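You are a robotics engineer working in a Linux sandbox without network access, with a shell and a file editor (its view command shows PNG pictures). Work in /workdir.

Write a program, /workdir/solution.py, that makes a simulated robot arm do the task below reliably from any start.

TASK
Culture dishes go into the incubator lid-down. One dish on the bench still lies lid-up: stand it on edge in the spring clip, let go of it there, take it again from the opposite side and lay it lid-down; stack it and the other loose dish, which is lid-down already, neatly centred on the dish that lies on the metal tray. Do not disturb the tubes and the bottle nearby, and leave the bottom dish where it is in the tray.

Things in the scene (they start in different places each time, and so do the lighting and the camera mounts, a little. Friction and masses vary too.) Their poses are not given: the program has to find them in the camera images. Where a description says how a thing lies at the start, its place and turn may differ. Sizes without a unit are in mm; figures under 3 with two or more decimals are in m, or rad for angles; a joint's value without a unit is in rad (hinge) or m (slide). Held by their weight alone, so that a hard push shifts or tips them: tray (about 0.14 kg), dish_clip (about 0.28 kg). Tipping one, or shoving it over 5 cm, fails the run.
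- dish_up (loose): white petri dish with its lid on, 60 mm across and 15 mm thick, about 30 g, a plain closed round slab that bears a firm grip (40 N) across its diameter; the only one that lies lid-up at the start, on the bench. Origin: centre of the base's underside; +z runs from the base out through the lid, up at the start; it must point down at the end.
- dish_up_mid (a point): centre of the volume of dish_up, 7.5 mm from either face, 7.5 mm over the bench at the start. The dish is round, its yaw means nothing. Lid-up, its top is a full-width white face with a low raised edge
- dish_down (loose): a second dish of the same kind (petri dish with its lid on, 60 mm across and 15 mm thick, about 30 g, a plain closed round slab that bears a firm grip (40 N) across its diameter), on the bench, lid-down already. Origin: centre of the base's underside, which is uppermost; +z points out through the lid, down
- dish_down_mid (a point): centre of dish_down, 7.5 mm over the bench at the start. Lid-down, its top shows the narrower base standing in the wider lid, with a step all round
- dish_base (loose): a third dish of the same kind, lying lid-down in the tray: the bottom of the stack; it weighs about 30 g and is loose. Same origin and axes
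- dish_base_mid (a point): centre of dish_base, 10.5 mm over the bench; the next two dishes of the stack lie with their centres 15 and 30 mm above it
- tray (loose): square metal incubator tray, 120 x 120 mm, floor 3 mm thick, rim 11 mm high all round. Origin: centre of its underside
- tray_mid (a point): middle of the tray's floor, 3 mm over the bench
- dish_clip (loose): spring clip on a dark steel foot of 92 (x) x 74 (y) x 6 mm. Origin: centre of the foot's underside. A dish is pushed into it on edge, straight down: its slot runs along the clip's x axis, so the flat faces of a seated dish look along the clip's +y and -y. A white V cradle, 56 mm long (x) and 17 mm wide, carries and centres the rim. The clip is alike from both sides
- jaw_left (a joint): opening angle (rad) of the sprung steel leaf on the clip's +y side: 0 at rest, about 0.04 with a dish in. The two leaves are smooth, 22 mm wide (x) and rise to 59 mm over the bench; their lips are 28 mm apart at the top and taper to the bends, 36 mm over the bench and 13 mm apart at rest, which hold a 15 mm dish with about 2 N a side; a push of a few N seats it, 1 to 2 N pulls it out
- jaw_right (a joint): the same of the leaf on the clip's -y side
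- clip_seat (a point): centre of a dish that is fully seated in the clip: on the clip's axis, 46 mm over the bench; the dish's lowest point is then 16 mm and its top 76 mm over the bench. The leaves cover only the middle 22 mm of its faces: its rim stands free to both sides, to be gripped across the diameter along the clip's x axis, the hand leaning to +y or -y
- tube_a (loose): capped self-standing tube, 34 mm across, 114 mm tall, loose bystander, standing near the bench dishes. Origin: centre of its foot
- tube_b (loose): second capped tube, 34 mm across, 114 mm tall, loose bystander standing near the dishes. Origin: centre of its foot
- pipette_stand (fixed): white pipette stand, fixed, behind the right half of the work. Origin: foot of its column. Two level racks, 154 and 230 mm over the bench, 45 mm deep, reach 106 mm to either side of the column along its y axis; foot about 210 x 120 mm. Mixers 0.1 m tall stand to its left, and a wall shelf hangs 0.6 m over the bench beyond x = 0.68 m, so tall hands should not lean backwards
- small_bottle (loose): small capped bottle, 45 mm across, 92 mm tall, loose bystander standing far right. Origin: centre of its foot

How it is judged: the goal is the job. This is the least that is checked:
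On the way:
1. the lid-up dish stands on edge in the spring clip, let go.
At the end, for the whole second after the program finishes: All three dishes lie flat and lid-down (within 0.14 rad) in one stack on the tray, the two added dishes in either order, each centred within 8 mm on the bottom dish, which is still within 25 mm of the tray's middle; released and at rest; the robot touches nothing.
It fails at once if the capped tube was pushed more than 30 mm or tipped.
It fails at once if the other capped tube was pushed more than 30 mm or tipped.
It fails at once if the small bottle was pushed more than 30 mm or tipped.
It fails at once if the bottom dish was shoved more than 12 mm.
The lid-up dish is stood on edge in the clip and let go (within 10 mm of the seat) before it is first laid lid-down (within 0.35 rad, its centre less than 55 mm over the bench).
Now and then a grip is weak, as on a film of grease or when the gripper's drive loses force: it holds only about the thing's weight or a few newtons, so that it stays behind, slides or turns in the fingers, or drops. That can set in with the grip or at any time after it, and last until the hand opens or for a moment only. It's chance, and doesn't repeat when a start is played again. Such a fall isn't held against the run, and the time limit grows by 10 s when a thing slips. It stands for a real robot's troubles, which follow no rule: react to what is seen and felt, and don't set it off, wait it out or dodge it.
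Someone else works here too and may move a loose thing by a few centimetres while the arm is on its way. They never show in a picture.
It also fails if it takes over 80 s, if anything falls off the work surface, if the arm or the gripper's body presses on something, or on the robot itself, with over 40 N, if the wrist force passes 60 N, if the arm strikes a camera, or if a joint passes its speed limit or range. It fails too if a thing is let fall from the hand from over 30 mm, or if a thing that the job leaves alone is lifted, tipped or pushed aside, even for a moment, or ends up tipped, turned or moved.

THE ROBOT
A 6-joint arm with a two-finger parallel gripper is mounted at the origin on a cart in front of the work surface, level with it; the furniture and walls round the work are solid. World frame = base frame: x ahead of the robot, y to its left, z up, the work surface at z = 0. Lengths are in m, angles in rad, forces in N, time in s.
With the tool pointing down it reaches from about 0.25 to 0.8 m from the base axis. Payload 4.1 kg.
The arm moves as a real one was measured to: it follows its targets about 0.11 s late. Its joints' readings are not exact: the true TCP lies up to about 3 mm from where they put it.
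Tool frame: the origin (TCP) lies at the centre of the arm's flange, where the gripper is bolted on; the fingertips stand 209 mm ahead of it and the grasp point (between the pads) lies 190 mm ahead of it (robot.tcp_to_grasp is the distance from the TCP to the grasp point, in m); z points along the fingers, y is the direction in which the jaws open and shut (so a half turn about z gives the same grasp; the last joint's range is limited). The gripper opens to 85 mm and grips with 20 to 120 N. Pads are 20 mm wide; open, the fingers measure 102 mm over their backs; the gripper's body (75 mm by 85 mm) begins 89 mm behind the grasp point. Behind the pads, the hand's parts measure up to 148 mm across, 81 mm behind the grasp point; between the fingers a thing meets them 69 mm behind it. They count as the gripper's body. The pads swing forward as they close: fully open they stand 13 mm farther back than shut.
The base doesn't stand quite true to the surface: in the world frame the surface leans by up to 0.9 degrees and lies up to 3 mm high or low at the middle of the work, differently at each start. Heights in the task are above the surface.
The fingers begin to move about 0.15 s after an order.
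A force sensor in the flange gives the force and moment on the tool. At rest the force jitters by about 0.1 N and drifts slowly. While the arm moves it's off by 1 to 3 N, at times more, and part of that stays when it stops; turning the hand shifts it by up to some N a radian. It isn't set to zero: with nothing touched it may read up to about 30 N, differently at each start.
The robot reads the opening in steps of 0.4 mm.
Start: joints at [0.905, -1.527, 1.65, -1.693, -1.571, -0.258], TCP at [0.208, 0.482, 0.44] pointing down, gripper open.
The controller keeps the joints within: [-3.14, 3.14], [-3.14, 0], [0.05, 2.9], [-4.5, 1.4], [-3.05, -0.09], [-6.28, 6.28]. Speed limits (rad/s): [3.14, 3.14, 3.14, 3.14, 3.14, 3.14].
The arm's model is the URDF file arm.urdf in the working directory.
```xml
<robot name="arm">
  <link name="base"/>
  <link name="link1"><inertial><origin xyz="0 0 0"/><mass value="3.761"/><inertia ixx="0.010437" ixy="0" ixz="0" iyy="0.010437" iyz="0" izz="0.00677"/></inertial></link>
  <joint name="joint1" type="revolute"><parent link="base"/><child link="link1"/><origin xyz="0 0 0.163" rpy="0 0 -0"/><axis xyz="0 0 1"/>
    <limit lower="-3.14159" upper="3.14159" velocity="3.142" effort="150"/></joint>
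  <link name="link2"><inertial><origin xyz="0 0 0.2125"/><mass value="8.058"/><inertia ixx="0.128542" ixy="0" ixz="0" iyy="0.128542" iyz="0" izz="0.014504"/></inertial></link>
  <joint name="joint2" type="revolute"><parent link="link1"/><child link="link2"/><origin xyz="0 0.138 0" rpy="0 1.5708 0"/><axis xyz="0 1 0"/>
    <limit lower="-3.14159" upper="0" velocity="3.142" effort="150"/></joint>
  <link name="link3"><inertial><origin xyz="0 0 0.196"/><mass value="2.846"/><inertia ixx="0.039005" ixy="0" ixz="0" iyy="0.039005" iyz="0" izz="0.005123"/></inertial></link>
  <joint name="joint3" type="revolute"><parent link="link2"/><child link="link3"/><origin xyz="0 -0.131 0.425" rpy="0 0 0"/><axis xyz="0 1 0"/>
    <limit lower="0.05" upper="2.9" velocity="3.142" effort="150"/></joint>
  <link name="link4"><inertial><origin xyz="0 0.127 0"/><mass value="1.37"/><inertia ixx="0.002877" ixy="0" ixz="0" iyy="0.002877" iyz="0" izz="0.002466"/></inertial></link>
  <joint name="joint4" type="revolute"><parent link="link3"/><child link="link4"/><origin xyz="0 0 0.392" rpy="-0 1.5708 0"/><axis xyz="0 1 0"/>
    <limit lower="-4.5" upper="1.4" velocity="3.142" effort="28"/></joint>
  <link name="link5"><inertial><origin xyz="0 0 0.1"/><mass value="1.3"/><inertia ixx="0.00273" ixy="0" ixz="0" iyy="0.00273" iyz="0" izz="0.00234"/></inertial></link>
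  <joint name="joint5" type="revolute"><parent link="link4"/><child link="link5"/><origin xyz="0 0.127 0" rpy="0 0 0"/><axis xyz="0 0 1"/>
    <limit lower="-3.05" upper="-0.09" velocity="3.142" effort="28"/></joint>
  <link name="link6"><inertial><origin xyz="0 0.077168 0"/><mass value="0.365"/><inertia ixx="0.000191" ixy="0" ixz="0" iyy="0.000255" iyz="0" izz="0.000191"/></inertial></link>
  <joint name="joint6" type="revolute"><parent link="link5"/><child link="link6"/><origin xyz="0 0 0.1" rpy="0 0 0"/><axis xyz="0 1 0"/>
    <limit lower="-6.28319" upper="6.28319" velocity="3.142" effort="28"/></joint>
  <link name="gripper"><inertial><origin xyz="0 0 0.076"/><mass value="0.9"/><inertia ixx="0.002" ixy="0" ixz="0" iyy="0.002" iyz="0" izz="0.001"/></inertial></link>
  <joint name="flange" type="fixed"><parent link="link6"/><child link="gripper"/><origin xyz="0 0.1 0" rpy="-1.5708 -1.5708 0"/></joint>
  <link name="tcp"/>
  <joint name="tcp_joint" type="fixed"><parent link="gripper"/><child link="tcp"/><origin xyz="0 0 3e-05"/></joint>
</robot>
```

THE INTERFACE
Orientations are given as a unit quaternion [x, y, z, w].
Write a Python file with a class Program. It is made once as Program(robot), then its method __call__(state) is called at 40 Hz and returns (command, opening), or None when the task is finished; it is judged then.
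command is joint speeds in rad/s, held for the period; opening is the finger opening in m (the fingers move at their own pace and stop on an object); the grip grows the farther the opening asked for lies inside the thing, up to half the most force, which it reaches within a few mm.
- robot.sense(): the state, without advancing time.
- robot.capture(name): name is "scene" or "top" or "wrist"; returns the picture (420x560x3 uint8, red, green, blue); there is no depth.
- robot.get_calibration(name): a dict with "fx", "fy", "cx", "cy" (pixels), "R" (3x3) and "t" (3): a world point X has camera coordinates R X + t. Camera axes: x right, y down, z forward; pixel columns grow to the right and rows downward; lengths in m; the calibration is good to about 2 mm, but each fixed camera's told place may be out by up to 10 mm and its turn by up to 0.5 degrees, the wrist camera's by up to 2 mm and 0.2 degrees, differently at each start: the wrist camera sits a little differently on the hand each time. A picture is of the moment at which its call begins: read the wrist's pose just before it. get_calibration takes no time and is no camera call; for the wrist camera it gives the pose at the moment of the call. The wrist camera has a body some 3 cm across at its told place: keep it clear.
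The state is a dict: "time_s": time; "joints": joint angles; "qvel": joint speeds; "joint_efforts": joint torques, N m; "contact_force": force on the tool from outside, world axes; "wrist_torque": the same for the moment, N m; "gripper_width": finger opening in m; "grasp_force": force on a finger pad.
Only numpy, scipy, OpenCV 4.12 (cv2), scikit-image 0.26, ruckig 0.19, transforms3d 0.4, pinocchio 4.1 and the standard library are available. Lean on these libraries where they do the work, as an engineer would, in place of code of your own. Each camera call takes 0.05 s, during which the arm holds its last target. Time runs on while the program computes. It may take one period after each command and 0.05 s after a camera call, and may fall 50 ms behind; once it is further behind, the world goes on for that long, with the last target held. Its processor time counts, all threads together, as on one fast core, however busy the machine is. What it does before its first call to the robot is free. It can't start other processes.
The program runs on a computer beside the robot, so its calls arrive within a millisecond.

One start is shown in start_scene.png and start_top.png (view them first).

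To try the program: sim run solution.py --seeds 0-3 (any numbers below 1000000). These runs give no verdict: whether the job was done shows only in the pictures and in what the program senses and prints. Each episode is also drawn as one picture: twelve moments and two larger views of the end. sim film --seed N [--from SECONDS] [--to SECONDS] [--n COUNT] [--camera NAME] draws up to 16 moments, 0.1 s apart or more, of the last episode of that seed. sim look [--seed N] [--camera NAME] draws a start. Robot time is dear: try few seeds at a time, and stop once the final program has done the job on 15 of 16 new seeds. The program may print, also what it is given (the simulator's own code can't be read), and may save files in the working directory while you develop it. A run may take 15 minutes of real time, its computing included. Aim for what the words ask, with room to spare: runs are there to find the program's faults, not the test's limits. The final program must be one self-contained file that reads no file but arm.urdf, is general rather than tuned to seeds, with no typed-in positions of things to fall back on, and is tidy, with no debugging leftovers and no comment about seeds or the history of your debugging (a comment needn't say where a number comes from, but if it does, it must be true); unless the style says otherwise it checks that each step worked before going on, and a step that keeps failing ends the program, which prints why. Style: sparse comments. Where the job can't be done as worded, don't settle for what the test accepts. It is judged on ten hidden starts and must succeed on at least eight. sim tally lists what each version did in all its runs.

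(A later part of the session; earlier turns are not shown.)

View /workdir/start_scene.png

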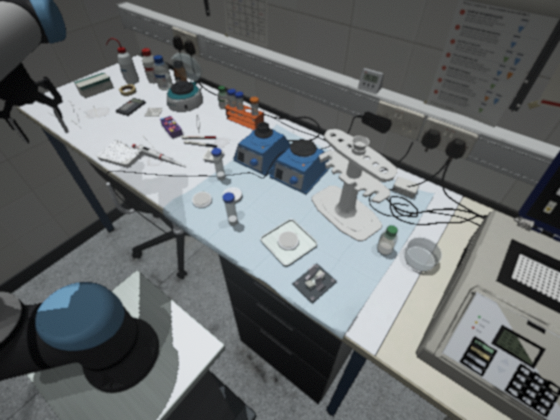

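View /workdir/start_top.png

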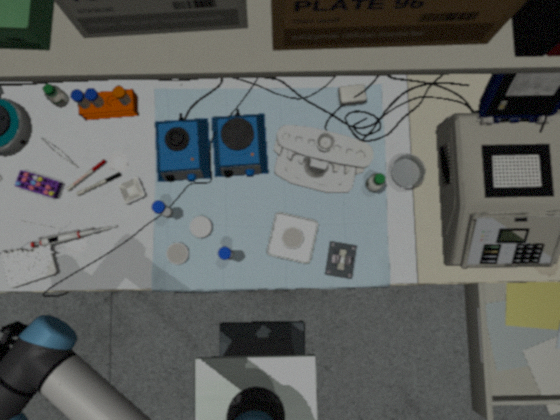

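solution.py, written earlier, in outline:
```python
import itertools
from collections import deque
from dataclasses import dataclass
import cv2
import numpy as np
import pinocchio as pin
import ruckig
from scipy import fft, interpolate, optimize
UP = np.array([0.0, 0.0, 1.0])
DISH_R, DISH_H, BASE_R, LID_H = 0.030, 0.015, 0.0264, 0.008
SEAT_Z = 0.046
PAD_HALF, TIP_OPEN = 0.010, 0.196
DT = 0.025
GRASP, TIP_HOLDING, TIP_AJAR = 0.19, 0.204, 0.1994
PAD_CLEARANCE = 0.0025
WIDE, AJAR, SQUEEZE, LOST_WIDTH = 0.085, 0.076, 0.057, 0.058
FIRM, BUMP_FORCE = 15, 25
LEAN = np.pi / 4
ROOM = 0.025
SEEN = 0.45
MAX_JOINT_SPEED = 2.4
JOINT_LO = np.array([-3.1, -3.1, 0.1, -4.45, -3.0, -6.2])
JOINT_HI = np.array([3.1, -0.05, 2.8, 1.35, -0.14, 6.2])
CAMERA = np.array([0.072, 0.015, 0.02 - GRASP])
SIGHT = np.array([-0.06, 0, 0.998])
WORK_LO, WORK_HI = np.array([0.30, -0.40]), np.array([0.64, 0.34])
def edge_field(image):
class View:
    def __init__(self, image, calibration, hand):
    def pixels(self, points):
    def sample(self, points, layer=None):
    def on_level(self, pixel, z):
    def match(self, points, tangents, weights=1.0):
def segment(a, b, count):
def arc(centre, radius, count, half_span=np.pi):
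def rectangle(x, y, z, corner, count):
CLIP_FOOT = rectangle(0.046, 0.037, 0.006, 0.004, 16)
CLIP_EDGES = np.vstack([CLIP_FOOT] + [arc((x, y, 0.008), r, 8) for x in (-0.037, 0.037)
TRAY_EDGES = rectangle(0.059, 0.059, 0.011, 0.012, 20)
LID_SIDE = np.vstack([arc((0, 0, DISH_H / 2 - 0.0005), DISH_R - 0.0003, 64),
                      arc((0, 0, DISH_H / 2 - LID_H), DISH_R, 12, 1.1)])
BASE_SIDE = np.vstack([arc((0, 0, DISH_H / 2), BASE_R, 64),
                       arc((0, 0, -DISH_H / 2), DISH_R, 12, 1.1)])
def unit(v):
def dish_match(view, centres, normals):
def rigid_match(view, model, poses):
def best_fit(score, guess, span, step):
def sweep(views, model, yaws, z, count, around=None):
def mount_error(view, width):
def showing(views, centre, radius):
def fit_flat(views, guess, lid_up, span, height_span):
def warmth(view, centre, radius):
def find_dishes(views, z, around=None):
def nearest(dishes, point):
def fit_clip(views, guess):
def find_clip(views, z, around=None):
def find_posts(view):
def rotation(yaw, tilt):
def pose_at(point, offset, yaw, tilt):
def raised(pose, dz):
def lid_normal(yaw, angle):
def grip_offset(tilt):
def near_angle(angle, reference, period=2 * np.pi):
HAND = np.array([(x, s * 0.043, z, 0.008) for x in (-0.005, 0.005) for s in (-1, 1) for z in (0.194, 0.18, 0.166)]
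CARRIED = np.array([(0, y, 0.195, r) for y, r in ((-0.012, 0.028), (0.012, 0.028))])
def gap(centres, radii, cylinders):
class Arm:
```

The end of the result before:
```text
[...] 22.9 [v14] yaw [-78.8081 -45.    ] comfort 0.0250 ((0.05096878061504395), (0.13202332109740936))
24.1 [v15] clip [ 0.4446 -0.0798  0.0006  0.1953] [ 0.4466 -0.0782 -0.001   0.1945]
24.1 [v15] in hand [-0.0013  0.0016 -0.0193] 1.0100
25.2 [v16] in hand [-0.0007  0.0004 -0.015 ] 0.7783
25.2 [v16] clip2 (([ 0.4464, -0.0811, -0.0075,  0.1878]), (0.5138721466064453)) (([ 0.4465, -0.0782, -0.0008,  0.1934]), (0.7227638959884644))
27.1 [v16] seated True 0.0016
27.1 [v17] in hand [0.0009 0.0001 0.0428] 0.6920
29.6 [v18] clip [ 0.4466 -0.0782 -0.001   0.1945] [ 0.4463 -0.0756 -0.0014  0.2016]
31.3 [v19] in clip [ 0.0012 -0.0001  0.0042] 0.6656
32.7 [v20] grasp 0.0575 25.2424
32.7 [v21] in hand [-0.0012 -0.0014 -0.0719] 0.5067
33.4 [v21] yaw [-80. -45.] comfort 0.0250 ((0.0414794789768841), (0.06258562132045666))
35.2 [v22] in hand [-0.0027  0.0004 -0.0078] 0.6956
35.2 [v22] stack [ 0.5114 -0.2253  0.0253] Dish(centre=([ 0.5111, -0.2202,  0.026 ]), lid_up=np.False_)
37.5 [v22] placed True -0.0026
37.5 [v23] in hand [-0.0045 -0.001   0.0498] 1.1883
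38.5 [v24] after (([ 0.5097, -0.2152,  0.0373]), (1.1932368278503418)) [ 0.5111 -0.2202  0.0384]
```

```bash
cd /workdir; cat > dev/sv.py <<'E'
import pickle,sys,cv2,numpy as np
D=pickle.load(open(f'dev/d/r{sys.argv[1]}.pkl','rb'))['views']
ims=[]
for i in map(int,sys.argv[2:]):
    im=np.clip(D[i]['image'][...,::-1]*1.4,0,255).astype('u1').copy(); cv2.putText(im,f'v{i} t={D[i]["t"]:.1f}',(5,20),0,.6,(0,0,255),2); ims.append(im)
while len(ims)%3: ims.append(ims[0]*0)
cv2.imwrite('dev/m.png',np.vstack([np.hstack(ims[i:i+3]) for i in range(0,len(ims),3)]))
E
python dev/sv.py 0 7 11 12 14 15 16 17 18 19 21 22 24
```

View /workdir/dev/m.png

View /workdir/pics/film_12_0.png

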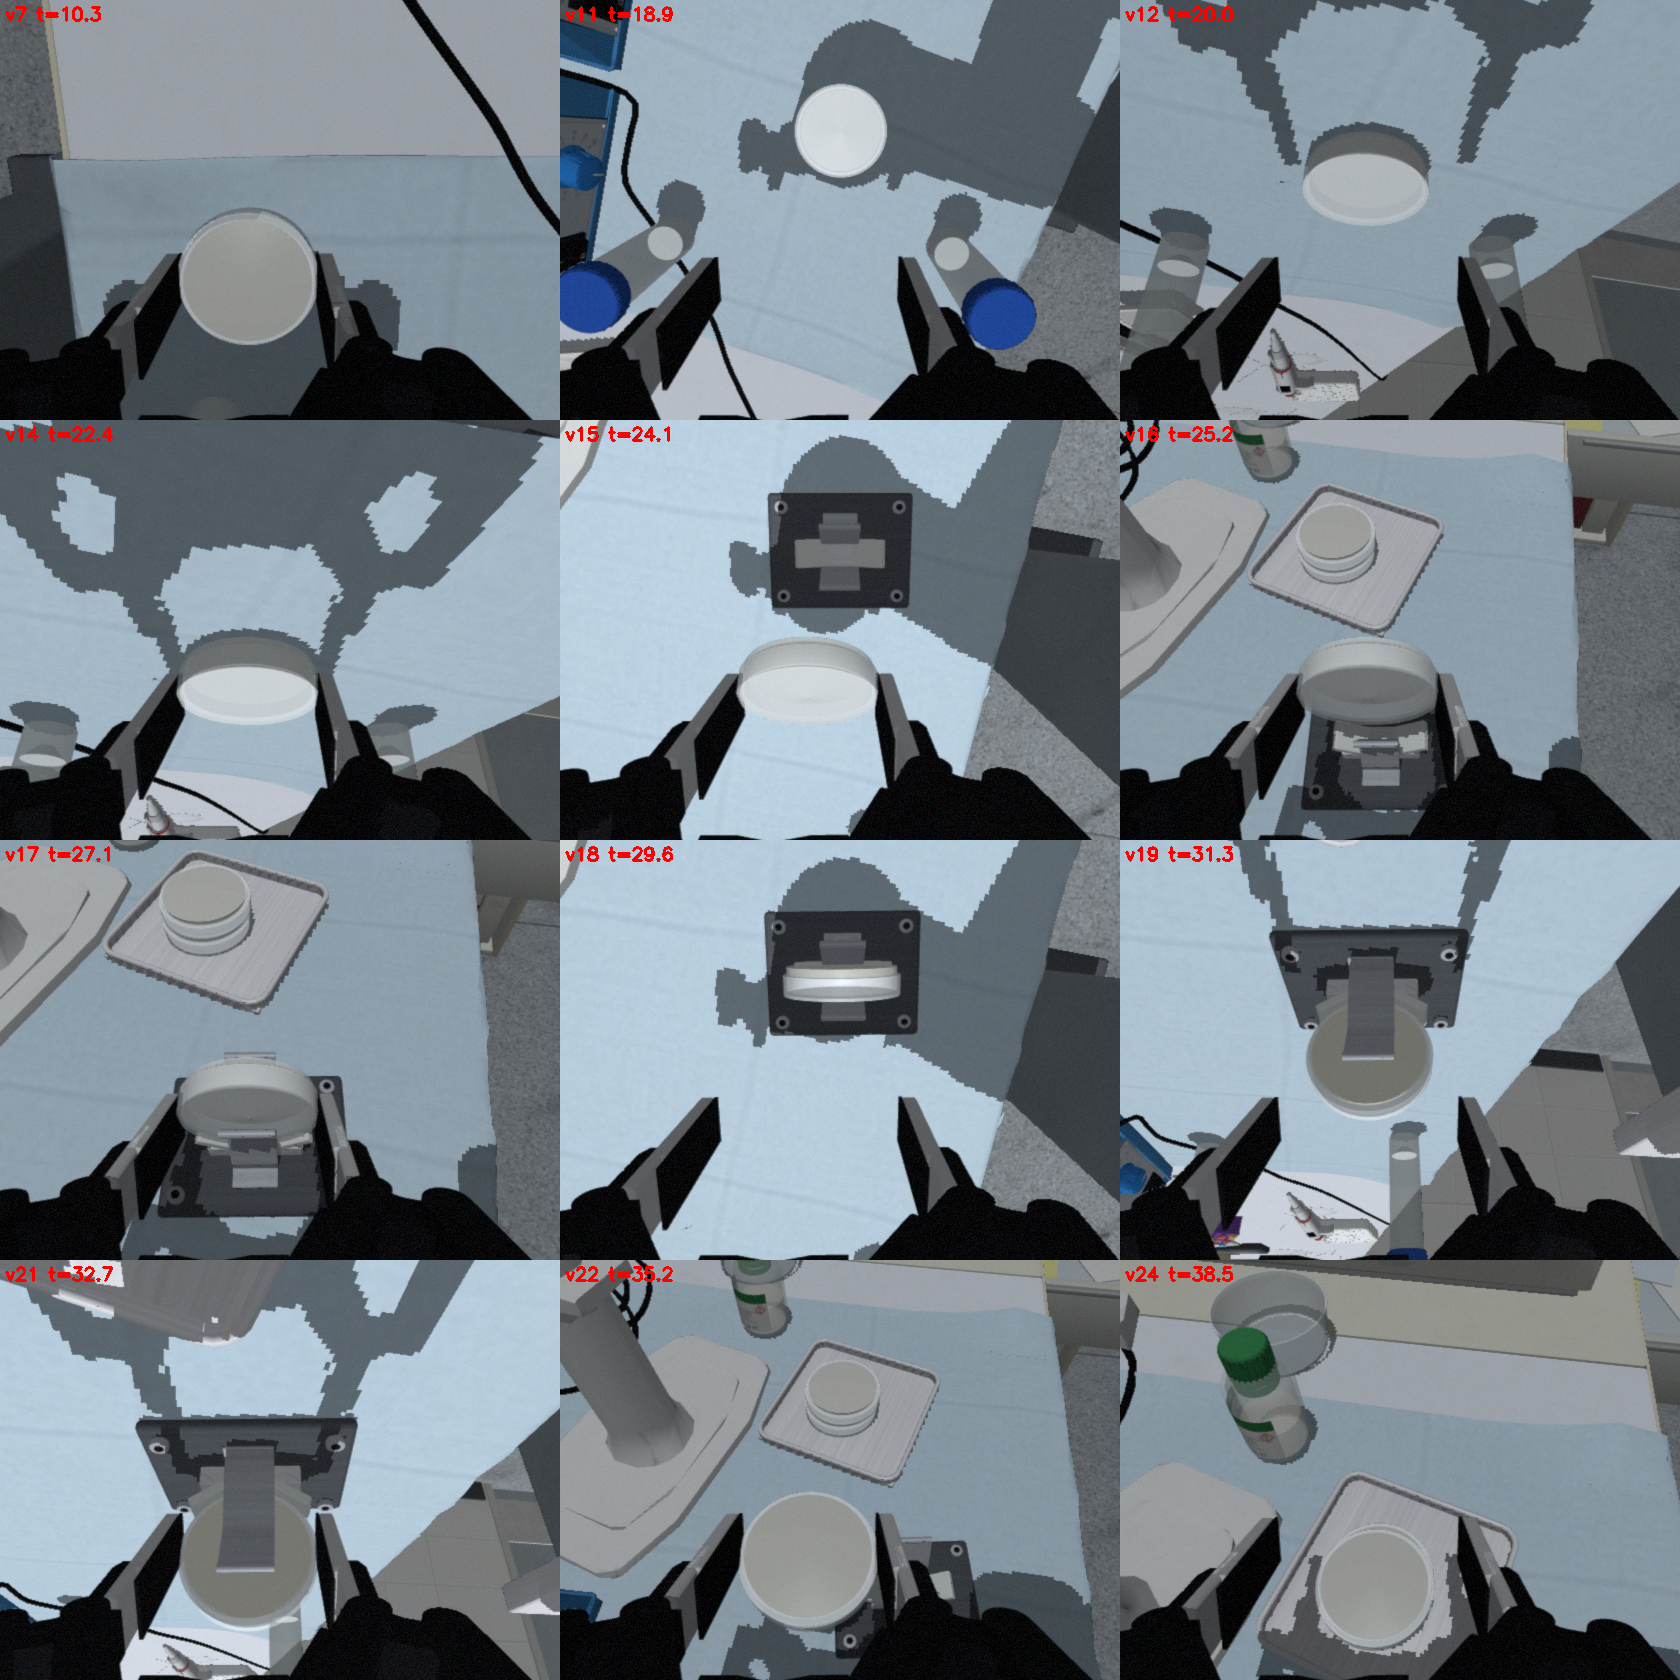

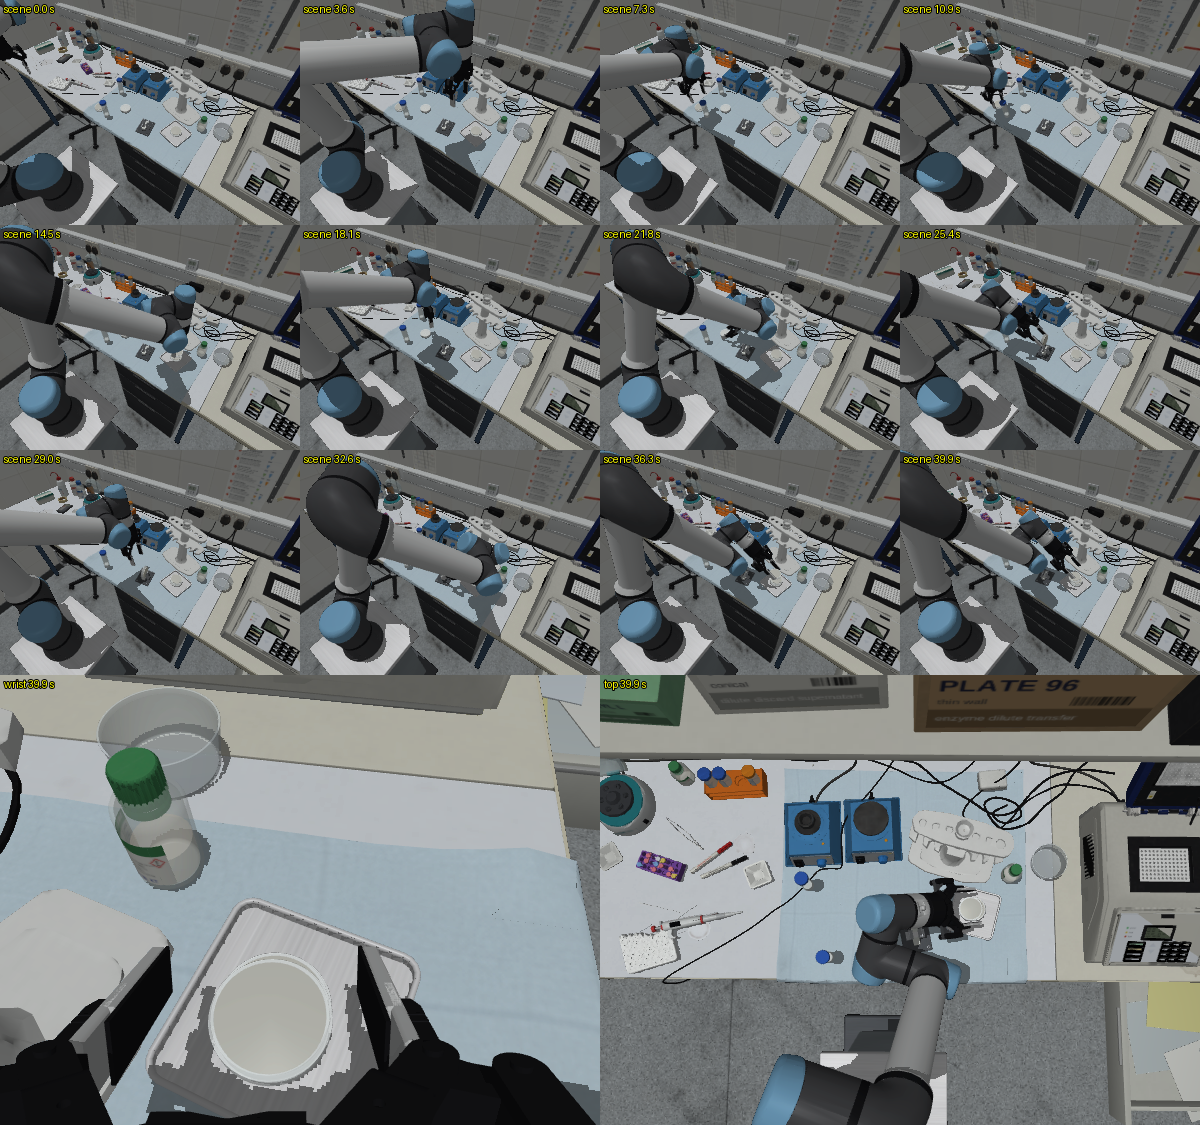

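```bash
cd /workdir; cat > dev/lib.py <<'E'
import sys,pickle; sys.path.insert(0,'.')
from solution import *
import solution as S
np.set_printoptions(precision=4,suppress=True,linewidth=200)
def load(seed):
    D=pickle.load(open(f'dev/d/r{seed}.pkl','rb')); V=[]
    for d in D['views']:
        v=View(d['image'],dict(fx=d['focal'][0],fy=d['focal'][1],cx=d['centre'][0],cy=d['centre'][1],R=d['R'],t=-d['R']@d['eye']),pin.SE3(d['T'])); v.d=d; V.append(v)
    return V,D['trace']
def zoom(v,c,rings=(),half=80,k=4,gain=None):
    p=v.pixels(np.array(c)); M=np.array([[k,0,(half-p[0])*k],[0,k,(half-p[1])*k]])
    im=cv2.warpAffine(v.image[...,::-1].copy(),M,(2*half*k,2*half*k),flags=cv2.INTER_CUBIC).astype('f4')
    im=np.clip(im*250/np.percentile(im,99.5),0,255).astype('u1')
    for P in rings:
        for q in v.pixels(P): cv2.circle(im,tuple(np.rint(M@[*q,1]).astype(int).tolist()),1,(0,0,255),-1)
    return im
def tile(ims,n=3):
    ims=list(ims)
    while len(ims)%n: ims.append(ims[0]*0)
    cv2.imwrite('dev/m.png',np.vstack([np.hstack(ims[i:i+n]) for i in range(0,len(ims),n)]))
E
cat > dev/t2.py <<'E'
from lib import *
V,T=load(0)
def held(v): return v.hand.act(GRASP*UP+v.d['grip'][0])
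tile([zoom(V[14],held(V[14])),zoom(V[16],held(V[16])),zoom(V[22],held(V[22])),zoom(V[18],[.4463,-.0756,.046]),zoom(V[22],[.5114,-.2253,.02]),zoom(V[7],held(V[7]))])
for a,b in((8.8,10.4),(14.9,15.7),(25.8,27.4)):
    print(T[(T[:,0]>a)&(T[:,0]<b)][:,[0,1,2,3,4,5,8]])
E
python dev/t2.py
```

View /workdir/dev/m.png

```text
[[  8.825    3.492   13.4291 -21.9987   0.076    0.       0.0196]
 [  8.85     3.3981  13.4764 -21.7261   0.076    0.       0.0193]
 [  8.875    3.4407  13.2186 -21.9875   0.076    0.       0.019 ]
 [  8.9      3.3274  13.0246 -21.8045   0.076    0.       0.0187]
 [  8.925    3.3966  13.0555 -21.0077   0.076    0.       0.0184]
 [  8.95     2.5014  12.7115 -21.4371   0.076    0.       0.0181]
 [  8.975    3.4272  12.0176 -21.1388   0.076    0.       0.0178]
 [  9.       3.0567  12.4739 -20.9956   0.076    0.       0.0175]
 [  9.025    2.8472  12.352  -21.2612   0.076    0.       0.0172]
 [  9.05     2.6164  12.1922 -21.7762   0.076    0.       0.0169]
 [  9.075    2.8782  12.1965 -21.3411   0.076    0.       0.0166]
 [  9.1      2.7837  12.7477 -21.6996   0.076    0.       0.0163]
 [  9.125    3.113   12.8393 -21.071    0.076    0.       0.016 ]
 [  9.15     3.4398  12.9666 -21.3948   0.076    0.       0.0157]
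 [  9.175    3.3424  13.0051 -21.1056   0.076    0.       0.0154]
 [  9.2      3.4862  12.5137 -21.2985   0.076    0.       0.0151]
 [  9.225    2.9269  12.5619 -21.3368   0.076    0.       0.0148]
 [  9.25     3.2171  12.8902 -20.8347   0.076    0.       0.0145]
 [  9.275    3.2942  13.2374 -20.3703   0.076    0.       0.0142]
 [  9.3      3.5573  12.7882 -21.0657   0.076    0.       0.0139]
 [  9.325    3.6611  13.3051 -21.0138   0.076    0.       0.0136]
 [  9.35     4.3186  13.1232 -21.4451   0.076    0.       0.0133]
 [  9.375    4.0695  13.3301 -21.3122   0.076    0.0244   0.013 ]
 [  9.4      0.255   11.5455  -6.5717   0.076    7.5718   0.0127]
 [  9.425   -3.8122  10.1971   3.3791   0.076   12.4645   0.0127]
 [  9.45    -4.7689  10.0055   3.7606   0.076   12.8996   0.0127]
 [  9.475   -2.2919  10.5495  -5.2813   0.076    8.2011   0.0128]
 [  9.5     -0.4061  11.436  -12.9396   0.076    4.6012   0.0128]
 [  9.525    1.9714  12.1715 -18.8758   0.076    1.6671   0.0129]
 [  9.55     3.5606  12.9217 -22.3965   0.076    0.       0.0131]
 [  9.575    3.3734  12.9709 -22.3287   0.076    0.       0.0134]
 [  9.6      3.7786  12.3362 -21.5793   0.076    0.       0.014 ]
 [  9.625    4.3067  13.0882 -21.8153   0.076    0.       0.0148]
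 [  9.65     3.5316  11.765  -21.6992   0.076    0.       0.0158]
 [  9.675    3.4888  11.705  -21.1478   0.076    0.       0.0167]
 [  9.7      3.7248  12.49   -22.0381   0.076    0.       0.0176]
 [  9.725    3.6086  12.4981 -22.2712   0.076    0.       0.0184]
 [  9.75     3.4729  12.251  -21.9195   0.076    0.       0.0189]
 [  9.775    3.3798  12.4979 -21.7868   0.076    0.       0.0193]
 [  9.8      3.6148  12.8092 -21.9554   0.076    0.       0.0195]
 [  9.825    3.9234  12.5266 -21.9406   0.076    0.       0.0197]
 [  9.9      3.5394  12.8446 -21.7808   0.076    0.       0.0198]
 [  9.925    4.0311  12.5972 -21.6809   0.076    0.       0.0198]
 [  9.95     3.6753  12.6008 -21.4178   0.076    0.       0.0199]
 [  9.975    3.429   12.4164 -21.5654   0.076    0.       0.0198]
 [ 10.       3.7219  12.3272 -21.6213   0.076    0.       0.0199]
 [ 10.025    3.5395  12.4593 -22.0063   0.076    0.       0.0198]
 [ 10.05     3.4848  12.3543 -21.8833   0.0737   0.       0.0199]
 [ 10.075    3.3283  12.411  -21.557    0.0699   0.       0.0199]
 [ 10.1      3.5196  12.356  -21.6351   0.0664   0.       0.0199]
 [ 10.125    3.6606  12.7246 -21.882    0.0625   0.       0.0199]
 [ 10.15     2.1871  12.5544 -15.8673   0.0591   6.173    0.0199]
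 [ 10.175    0.4845  11.6988  -7.402    0.0575  23.4743   0.0201]
 [ 10.2      1.3785  11.6121 -12.3275   0.0575  25.4751   0.0203]
 [ 10.225    1.6591  11.8826 -12.6208   0.0575  25.7778   0.0203]
 [ 10.25     1.6602  11.6928 -12.7249   0.0575  25.8141   0.0203]
 [ 10.275    2.0033  11.5661 -12.9482   0.0575  25.819    0.0203]
 [ 10.3      1.9721  11.5765 -12.9339   0.0575  25.8194   0.0203]
 [ 10.325    1.8134  11.8932 -12.8342   0.0575  25.8185   0.0203]]
[[ 14.925    4.0044  12.619  -21.9024   0.0575  25.5419   0.0378]
 [ 14.95     3.6653  12.8165 -21.8035   0.0575  25.5418   0.0378]
 [ 14.975    3.6929  12.971  -21.6614   0.0575  25.5419   0.0377]
 [ 15.       3.4477  12.8117 -21.7955   0.0575  25.5418   0.0376]
 [ 15.025    3.4827  12.8298 -21.6189   0.0575  25.5419   0.0374]
 [ 15.05     3.4567  12.451  -21.0501   0.0575  25.542    0.0372]
 [ 15.075    3.3217  12.6852 -21.1336   0.0575  25.5418   0.0369]
 [ 15.1      3.3909  13.3316 -21.1109   0.0575  25.542    0.0367]
 [ 15.125    2.7126  13.1059 -21.2978   0.0575  25.542    0.0364]
 [ 15.15     2.3368  12.9277 -21.6546   0.0575  25.542    0.0361]
 [ 15.175    2.9765  12.8391 -21.2612   0.0575  25.5421   0.0358]
 [ 15.2      3.1459  12.3949 -21.174    0.0575  25.5419   0.0355]
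 [ 15.225    3.2803  12.9086 -21.0551   0.0575  25.5419   0.0352]
 [ 15.25     3.5378  12.9935 -21.337    0.0575  25.5418   0.0349]
 [ 15.275    3.601   12.658  -21.6714   0.0575  25.5422   0.0346]
 [ 15.3      2.958   12.7455 -16.3873   0.0575  26.0374   0.0343]
 [ 15.325    1.5551  13.9483 -11.7188   0.0575  26.3317   0.0342]
 [ 15.4      3.7145  12.3901 -20.0831   0.0575  25.6827   0.0343]
 [ 15.425    3.9632  12.5086 -20.5439   0.0575  25.637    0.0343]
 [ 15.45     3.8086  12.8781 -20.9055   0.0575  25.6214   0.0344]
 [ 15.475    3.4155  12.5477 -21.2376   0.0575  25.6154   0.0344]
 [ 15.5      3.5439  12.3808 -21.1618   0.0575  25.6109   0.0344]
 [ 15.525    3.2048  12.5058 -21.3099   0.0575  25.6088   0.0344]
 [ 15.55     3.0647  12.2578 -22.1026   0.0598   0.0613   0.0343]
 [ 15.575    3.2152  12.3764 -21.2891   0.0633   0.       0.0343]
 [ 15.6      3.2981  12.149  -21.4583   0.0672   0.       0.0343]
 [ 15.625    3.6165  12.8475 -21.6983   0.071    0.       0.0343]
 [ 15.65     3.6173  12.4146 -21.648    0.0745   0.       0.0343]
 [ 15.675    3.7643  12.5005 -21.5796   0.0757   0.       0.0343]]
[[ 25.825    7.7491  -0.2213 -16.1435   0.0575  24.3796   0.0841]
 [ 25.85     7.8541  -0.5311 -16.0402   0.0575  24.3796   0.0828]
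 [ 25.875    7.6805  -0.3296 -15.7813   0.0575  24.3761   0.0816]
 [ 25.9      8.3749  -0.9982 -15.9675   0.0575  24.3752   0.0804]
 [ 25.925    8.2317  -1.0557 -14.9843   0.0575  24.3771   0.0792]
 [ 25.95     8.852   -1.089  -14.6097   0.0575  24.3745   0.0779]
 [ 25.975    7.5873  -0.6618 -14.5547   0.0575  24.3738   0.0767]
 [ 26.       7.9778  -0.4511 -14.6908   0.0575  24.3737   0.0754]
 [ 26.025    8.0003  -0.2807 -15.1671   0.0575  24.3714   0.0742]
 [ 26.05     7.907   -0.3136 -13.5098   0.0575  24.4984   0.0729]
 [ 26.075    8.3763  -0.3596 -13.7858   0.0575  24.4822   0.0718]
 [ 26.1      7.513    0.1093  -9.0321   0.0575  24.7987   0.0705]
 [ 26.125    8.7756  -0.5308 -14.6763   0.0575  24.44     0.0695]
 [ 26.15     8.1861  -0.9247 -15.5406   0.0575  24.4315   0.0681]
 [ 26.175    7.9271  -0.0543 -15.6187   0.0575  24.4297   0.0668]
 [ 26.2      7.3044  -1.0355 -16.1529   0.0575  24.4287   0.0655]
 [ 26.225    7.5565  -0.3124 -15.2044   0.0575  24.4283   0.0642]
 [ 26.25     7.9842  -0.4624 -14.8446   0.0575  24.4284   0.0629]
 [ 26.275    7.5541   0.0532 -15.5982   0.0575  24.4279   0.0617]
 [ 26.3      8.3087   0.0302 -16.2699   0.0575  24.4281   0.0605]
 [ 26.325    7.454   -0.4524 -15.4356   0.0575  24.4279   0.0592]
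 [ 26.35     8.4095  -0.7439 -15.73     0.0575  24.428    0.0582]
 [ 26.375    8.2824  -1.0449 -15.2093   0.0575  24.428    0.0572]
 [ 26.4      7.7174  -0.7595 -15.4366   0.0575  24.4274   0.0566]
 [ 26.425    7.7501  -0.97   -15.3331   0.0575  24.4276   0.0561]
 [ 26.45     7.8624  -0.6797 -15.2703   0.0575  24.4272   0.0558]
 [ 26.475    7.6005  -0.8572 -15.1775   0.0575  24.4272   0.0556]
 [ 26.5      7.4263  -0.4938 -14.735    0.0575  24.4269   0.0554]
 [ 26.525    7.5522  -0.1915 -14.9281   0.0575  24.4264   0.0554]
 [ 26.55     7.5443  -0.7445 -15.304    0.0575  24.4261   0.0554]
 [ 26.575    7.5547  -0.6241 -14.8797   0.0575  24.4253   0.0553]
 [ 26.6      7.2091  -0.7892 -14.9283   0.0575  24.4261   0.0553]
 [ 26.625    7.5227  -0.919  -15.0709   0.0575  24.4271   0.0551]
 [ 26.65     7.6442  -0.5278 -15.1442   0.0575  24.4275   0.055 ]
 [ 26.675    7.5536  -0.2448 -15.2407   0.0575  24.4273   0.0547]
 [ 26.7      7.5626  -0.1004 -15.3102   0.0575  24.4274   0.0545]
 [ 26.725    7.7232  -0.6313 -15.0845   0.0575  24.4275   0.0542]
 [ 26.75     8.1793  -0.941  -15.3741   0.0575  24.4273   0.0539]
 [ 26.775    7.9934  -0.695  -15.3053   0.0575  24.427    0.0537]
 [ 26.8      8.0763  -0.8578 -15.06     0.0575  24.4271   0.0534]
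 [ 26.825    7.7447  -1.0447 -15.0547   0.0575  24.4276   0.0531]
 [ 26.85     7.1631  -0.7398 -15.215    0.0575  24.4272   0.0528]
 [ 26.875    7.6698  -0.7748 -15.163    0.0575  24.4275   0.0525]
 [ 26.9      7.5541  -0.83   -15.2443   0.0575  24.4276   0.0522]
 [ 26.925    7.5853  -0.0365 -15.3217   0.0575  24.4274   0.0519]
 [ 26.95     7.7089  -0.2723 -15.4138   0.0575  24.4277   0.0516]
 [ 26.975    7.6403  -0.1585 -15.1424   0.0575  24.4275   0.0513]
 [ 27.       5.8055   0.8516 -10.3958   0.0575  24.7374   0.051 ]
 [ 27.025    6.3815   0.6487  -8.5706   0.0575  24.8562   0.0509]
 [ 27.05     5.862    0.6962  -6.8361   0.0575  24.953    0.0508]
 [ 27.075    6.282    0.8686  -7.2636   0.0575  24.9738   0.0508]
 [ 27.1      7.1213   0.5515 -10.2043   0.0575  24.759    0.0509]
 [ 27.125    7.4143   0.0077 -12.5557   0.0575  24.6156   0.0509]
 [ 27.15     8.0467  -0.378  -13.6407   0.0575  24.5197   0.051 ]
 [ 27.225    8.4464  -0.0733 -15.1863   0.0575  24.4231   0.051 ]
 [ 27.25     8.9752  -0.3929 -15.5208   0.0575  24.4154   0.051 ]
 [ 27.275    8.9611  -0.1938 -15.2998   0.0575  24.4121   0.051 ]
 [ 27.3      9.0015  -0.2468 -15.5592   0.0575  24.4128   0.051 ]
 [ 27.325    9.1933  -0.011  -15.2153   0.0575  24.4112   0.051 ]
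 [ 27.35     9.0367  -0.4509 -15.6391   0.0575  24.4118   0.051 ]
 [ 27.375    8.4912   0.3854 -16.8695   0.0598   0.087    0.0509]]
```

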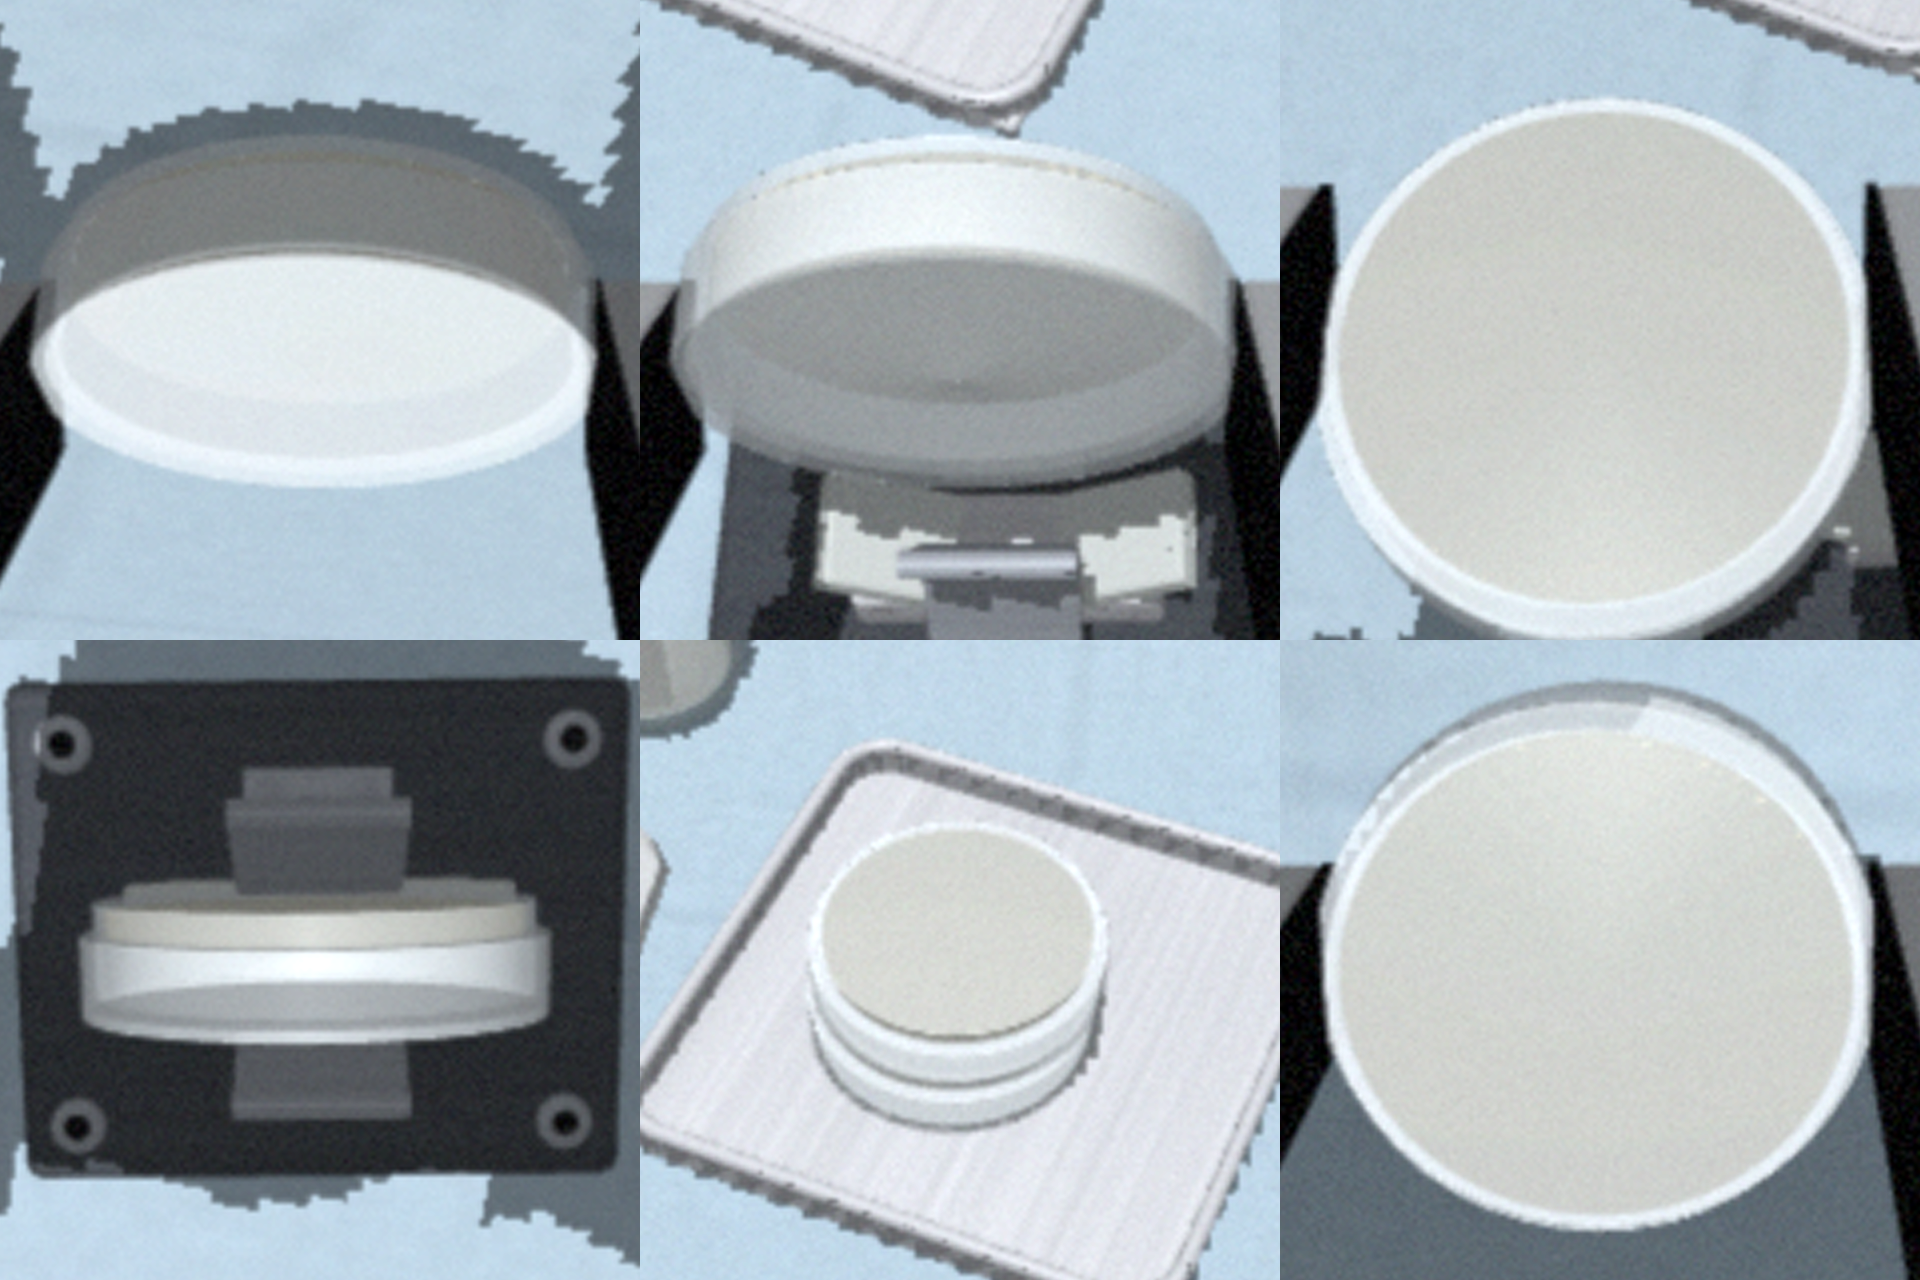

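```bash
cd /workdir; cat > dev/t3.py <<'E'
from lib import *
V,T=load(0)
def rh(v,c,n,a0,span):
    n=np.array(n,float); y=unit(np.cross(n,v.eye-c)); x=np.cross(y,n)
    a=a0+np.linspace(-span,span,30); rad=np.outer(np.cos(a),x)+np.outer(np.sin(a),y); tan=-np.outer(np.sin(a),x)+np.outer(np.cos(a),y)
    rs=np.arange(.022,.034,.0001); out=[]
    for h in np.arange(.012,-.012,-.0001):
        out.append(v.match(c+h*n+rs[:,None,None]*rad,tan))
    im=cv2.resize(np.clip(np.array(out)*140,0,255).astype('u1'),None,fx=2,fy=2); im=cv2.applyColorMap(im,cv2.COLORMAP_INFERNO)
    for h in(.0075,0,-.0075): im[int((.012-h)*2e4),::4]=255
    for r in(.026,.028,.03): im[::4,int((r-.022)*2e4)]=255
    return im
def held(v,d): 
    g=v.d['grip']; p=v.d['pose']
    return v.hand.act(GRASP*UP+g[0]+[d[0],0,d[1]]), lid_normal(p[3],p[4]-g[1]-d[2])
rows=[]
def row(l): rows.append(np.hstack([rh(v,np.array(c),n,a,s) for v,c,n in l for a,s in((0,1.2),(np.pi,1.2))]))
c=[.4846,.0925,.0104]
row([(V[11],c,UP),(V[12],c,UP),(V[13],c,UP),(V[14],*held(V[14],[-.0014,.0017,0]))])
c=[.4056,.2205,.0109]
row([(V[4],c,-UP),(V[5],c,-UP),(V[6],c,-UP),(V[7],*held(V[7],[0,0,0]))])
c=[.5112,-.2251,.0253]
row([(V[10],c,-UP),(V[16],c,-UP),(V[17],c,-UP),(V[22],c,-UP)])
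cv2.imwrite('dev/m.png',np.vstack(rows))
for i in (4,5,6,0,1): print(i,fit_flat([V[i]],np.array([.4056,.2205,.0109]),False,.003,.001))
print(fit_flat([V[4],V[6]],np.array([.4056,.2205,.0109]),False,.003,.004))
print(fit_flat([V[10],V[16],V[17],V[22]],np.array(c),False,.003,.004))
print(fit_flat([V[11],V[12],V[13]],np.array([.4846,.0925,.0104]),True,.003,.004))
E
python dev/t3.py
```

View /workdir/dev/m.png

```text
4 (array([0.4055, 0.2205, 0.0079]), np.float64(1.306829810142517))
5 (array([0.4072, 0.2207, 0.0144]), np.float64(1.0174551010131836))
6 (array([0.407 , 0.2206, 0.0096]), np.float64(0.962458074092865))
0 (array([0.404 , 0.2197, 0.0042]), np.float64(1.0814427137374878))
1 (array([0.4032, 0.2175, 0.0109]), np.float64(0.0))
(array([0.4055, 0.2206, 0.0115]), np.float64(0.9299598932266235))
(array([ 0.5115, -0.2255,  0.0214]), np.float64(0.9093644618988037))
(array([0.4845, 0.0928, 0.0113]), np.float64(1.1821101903915405))
```

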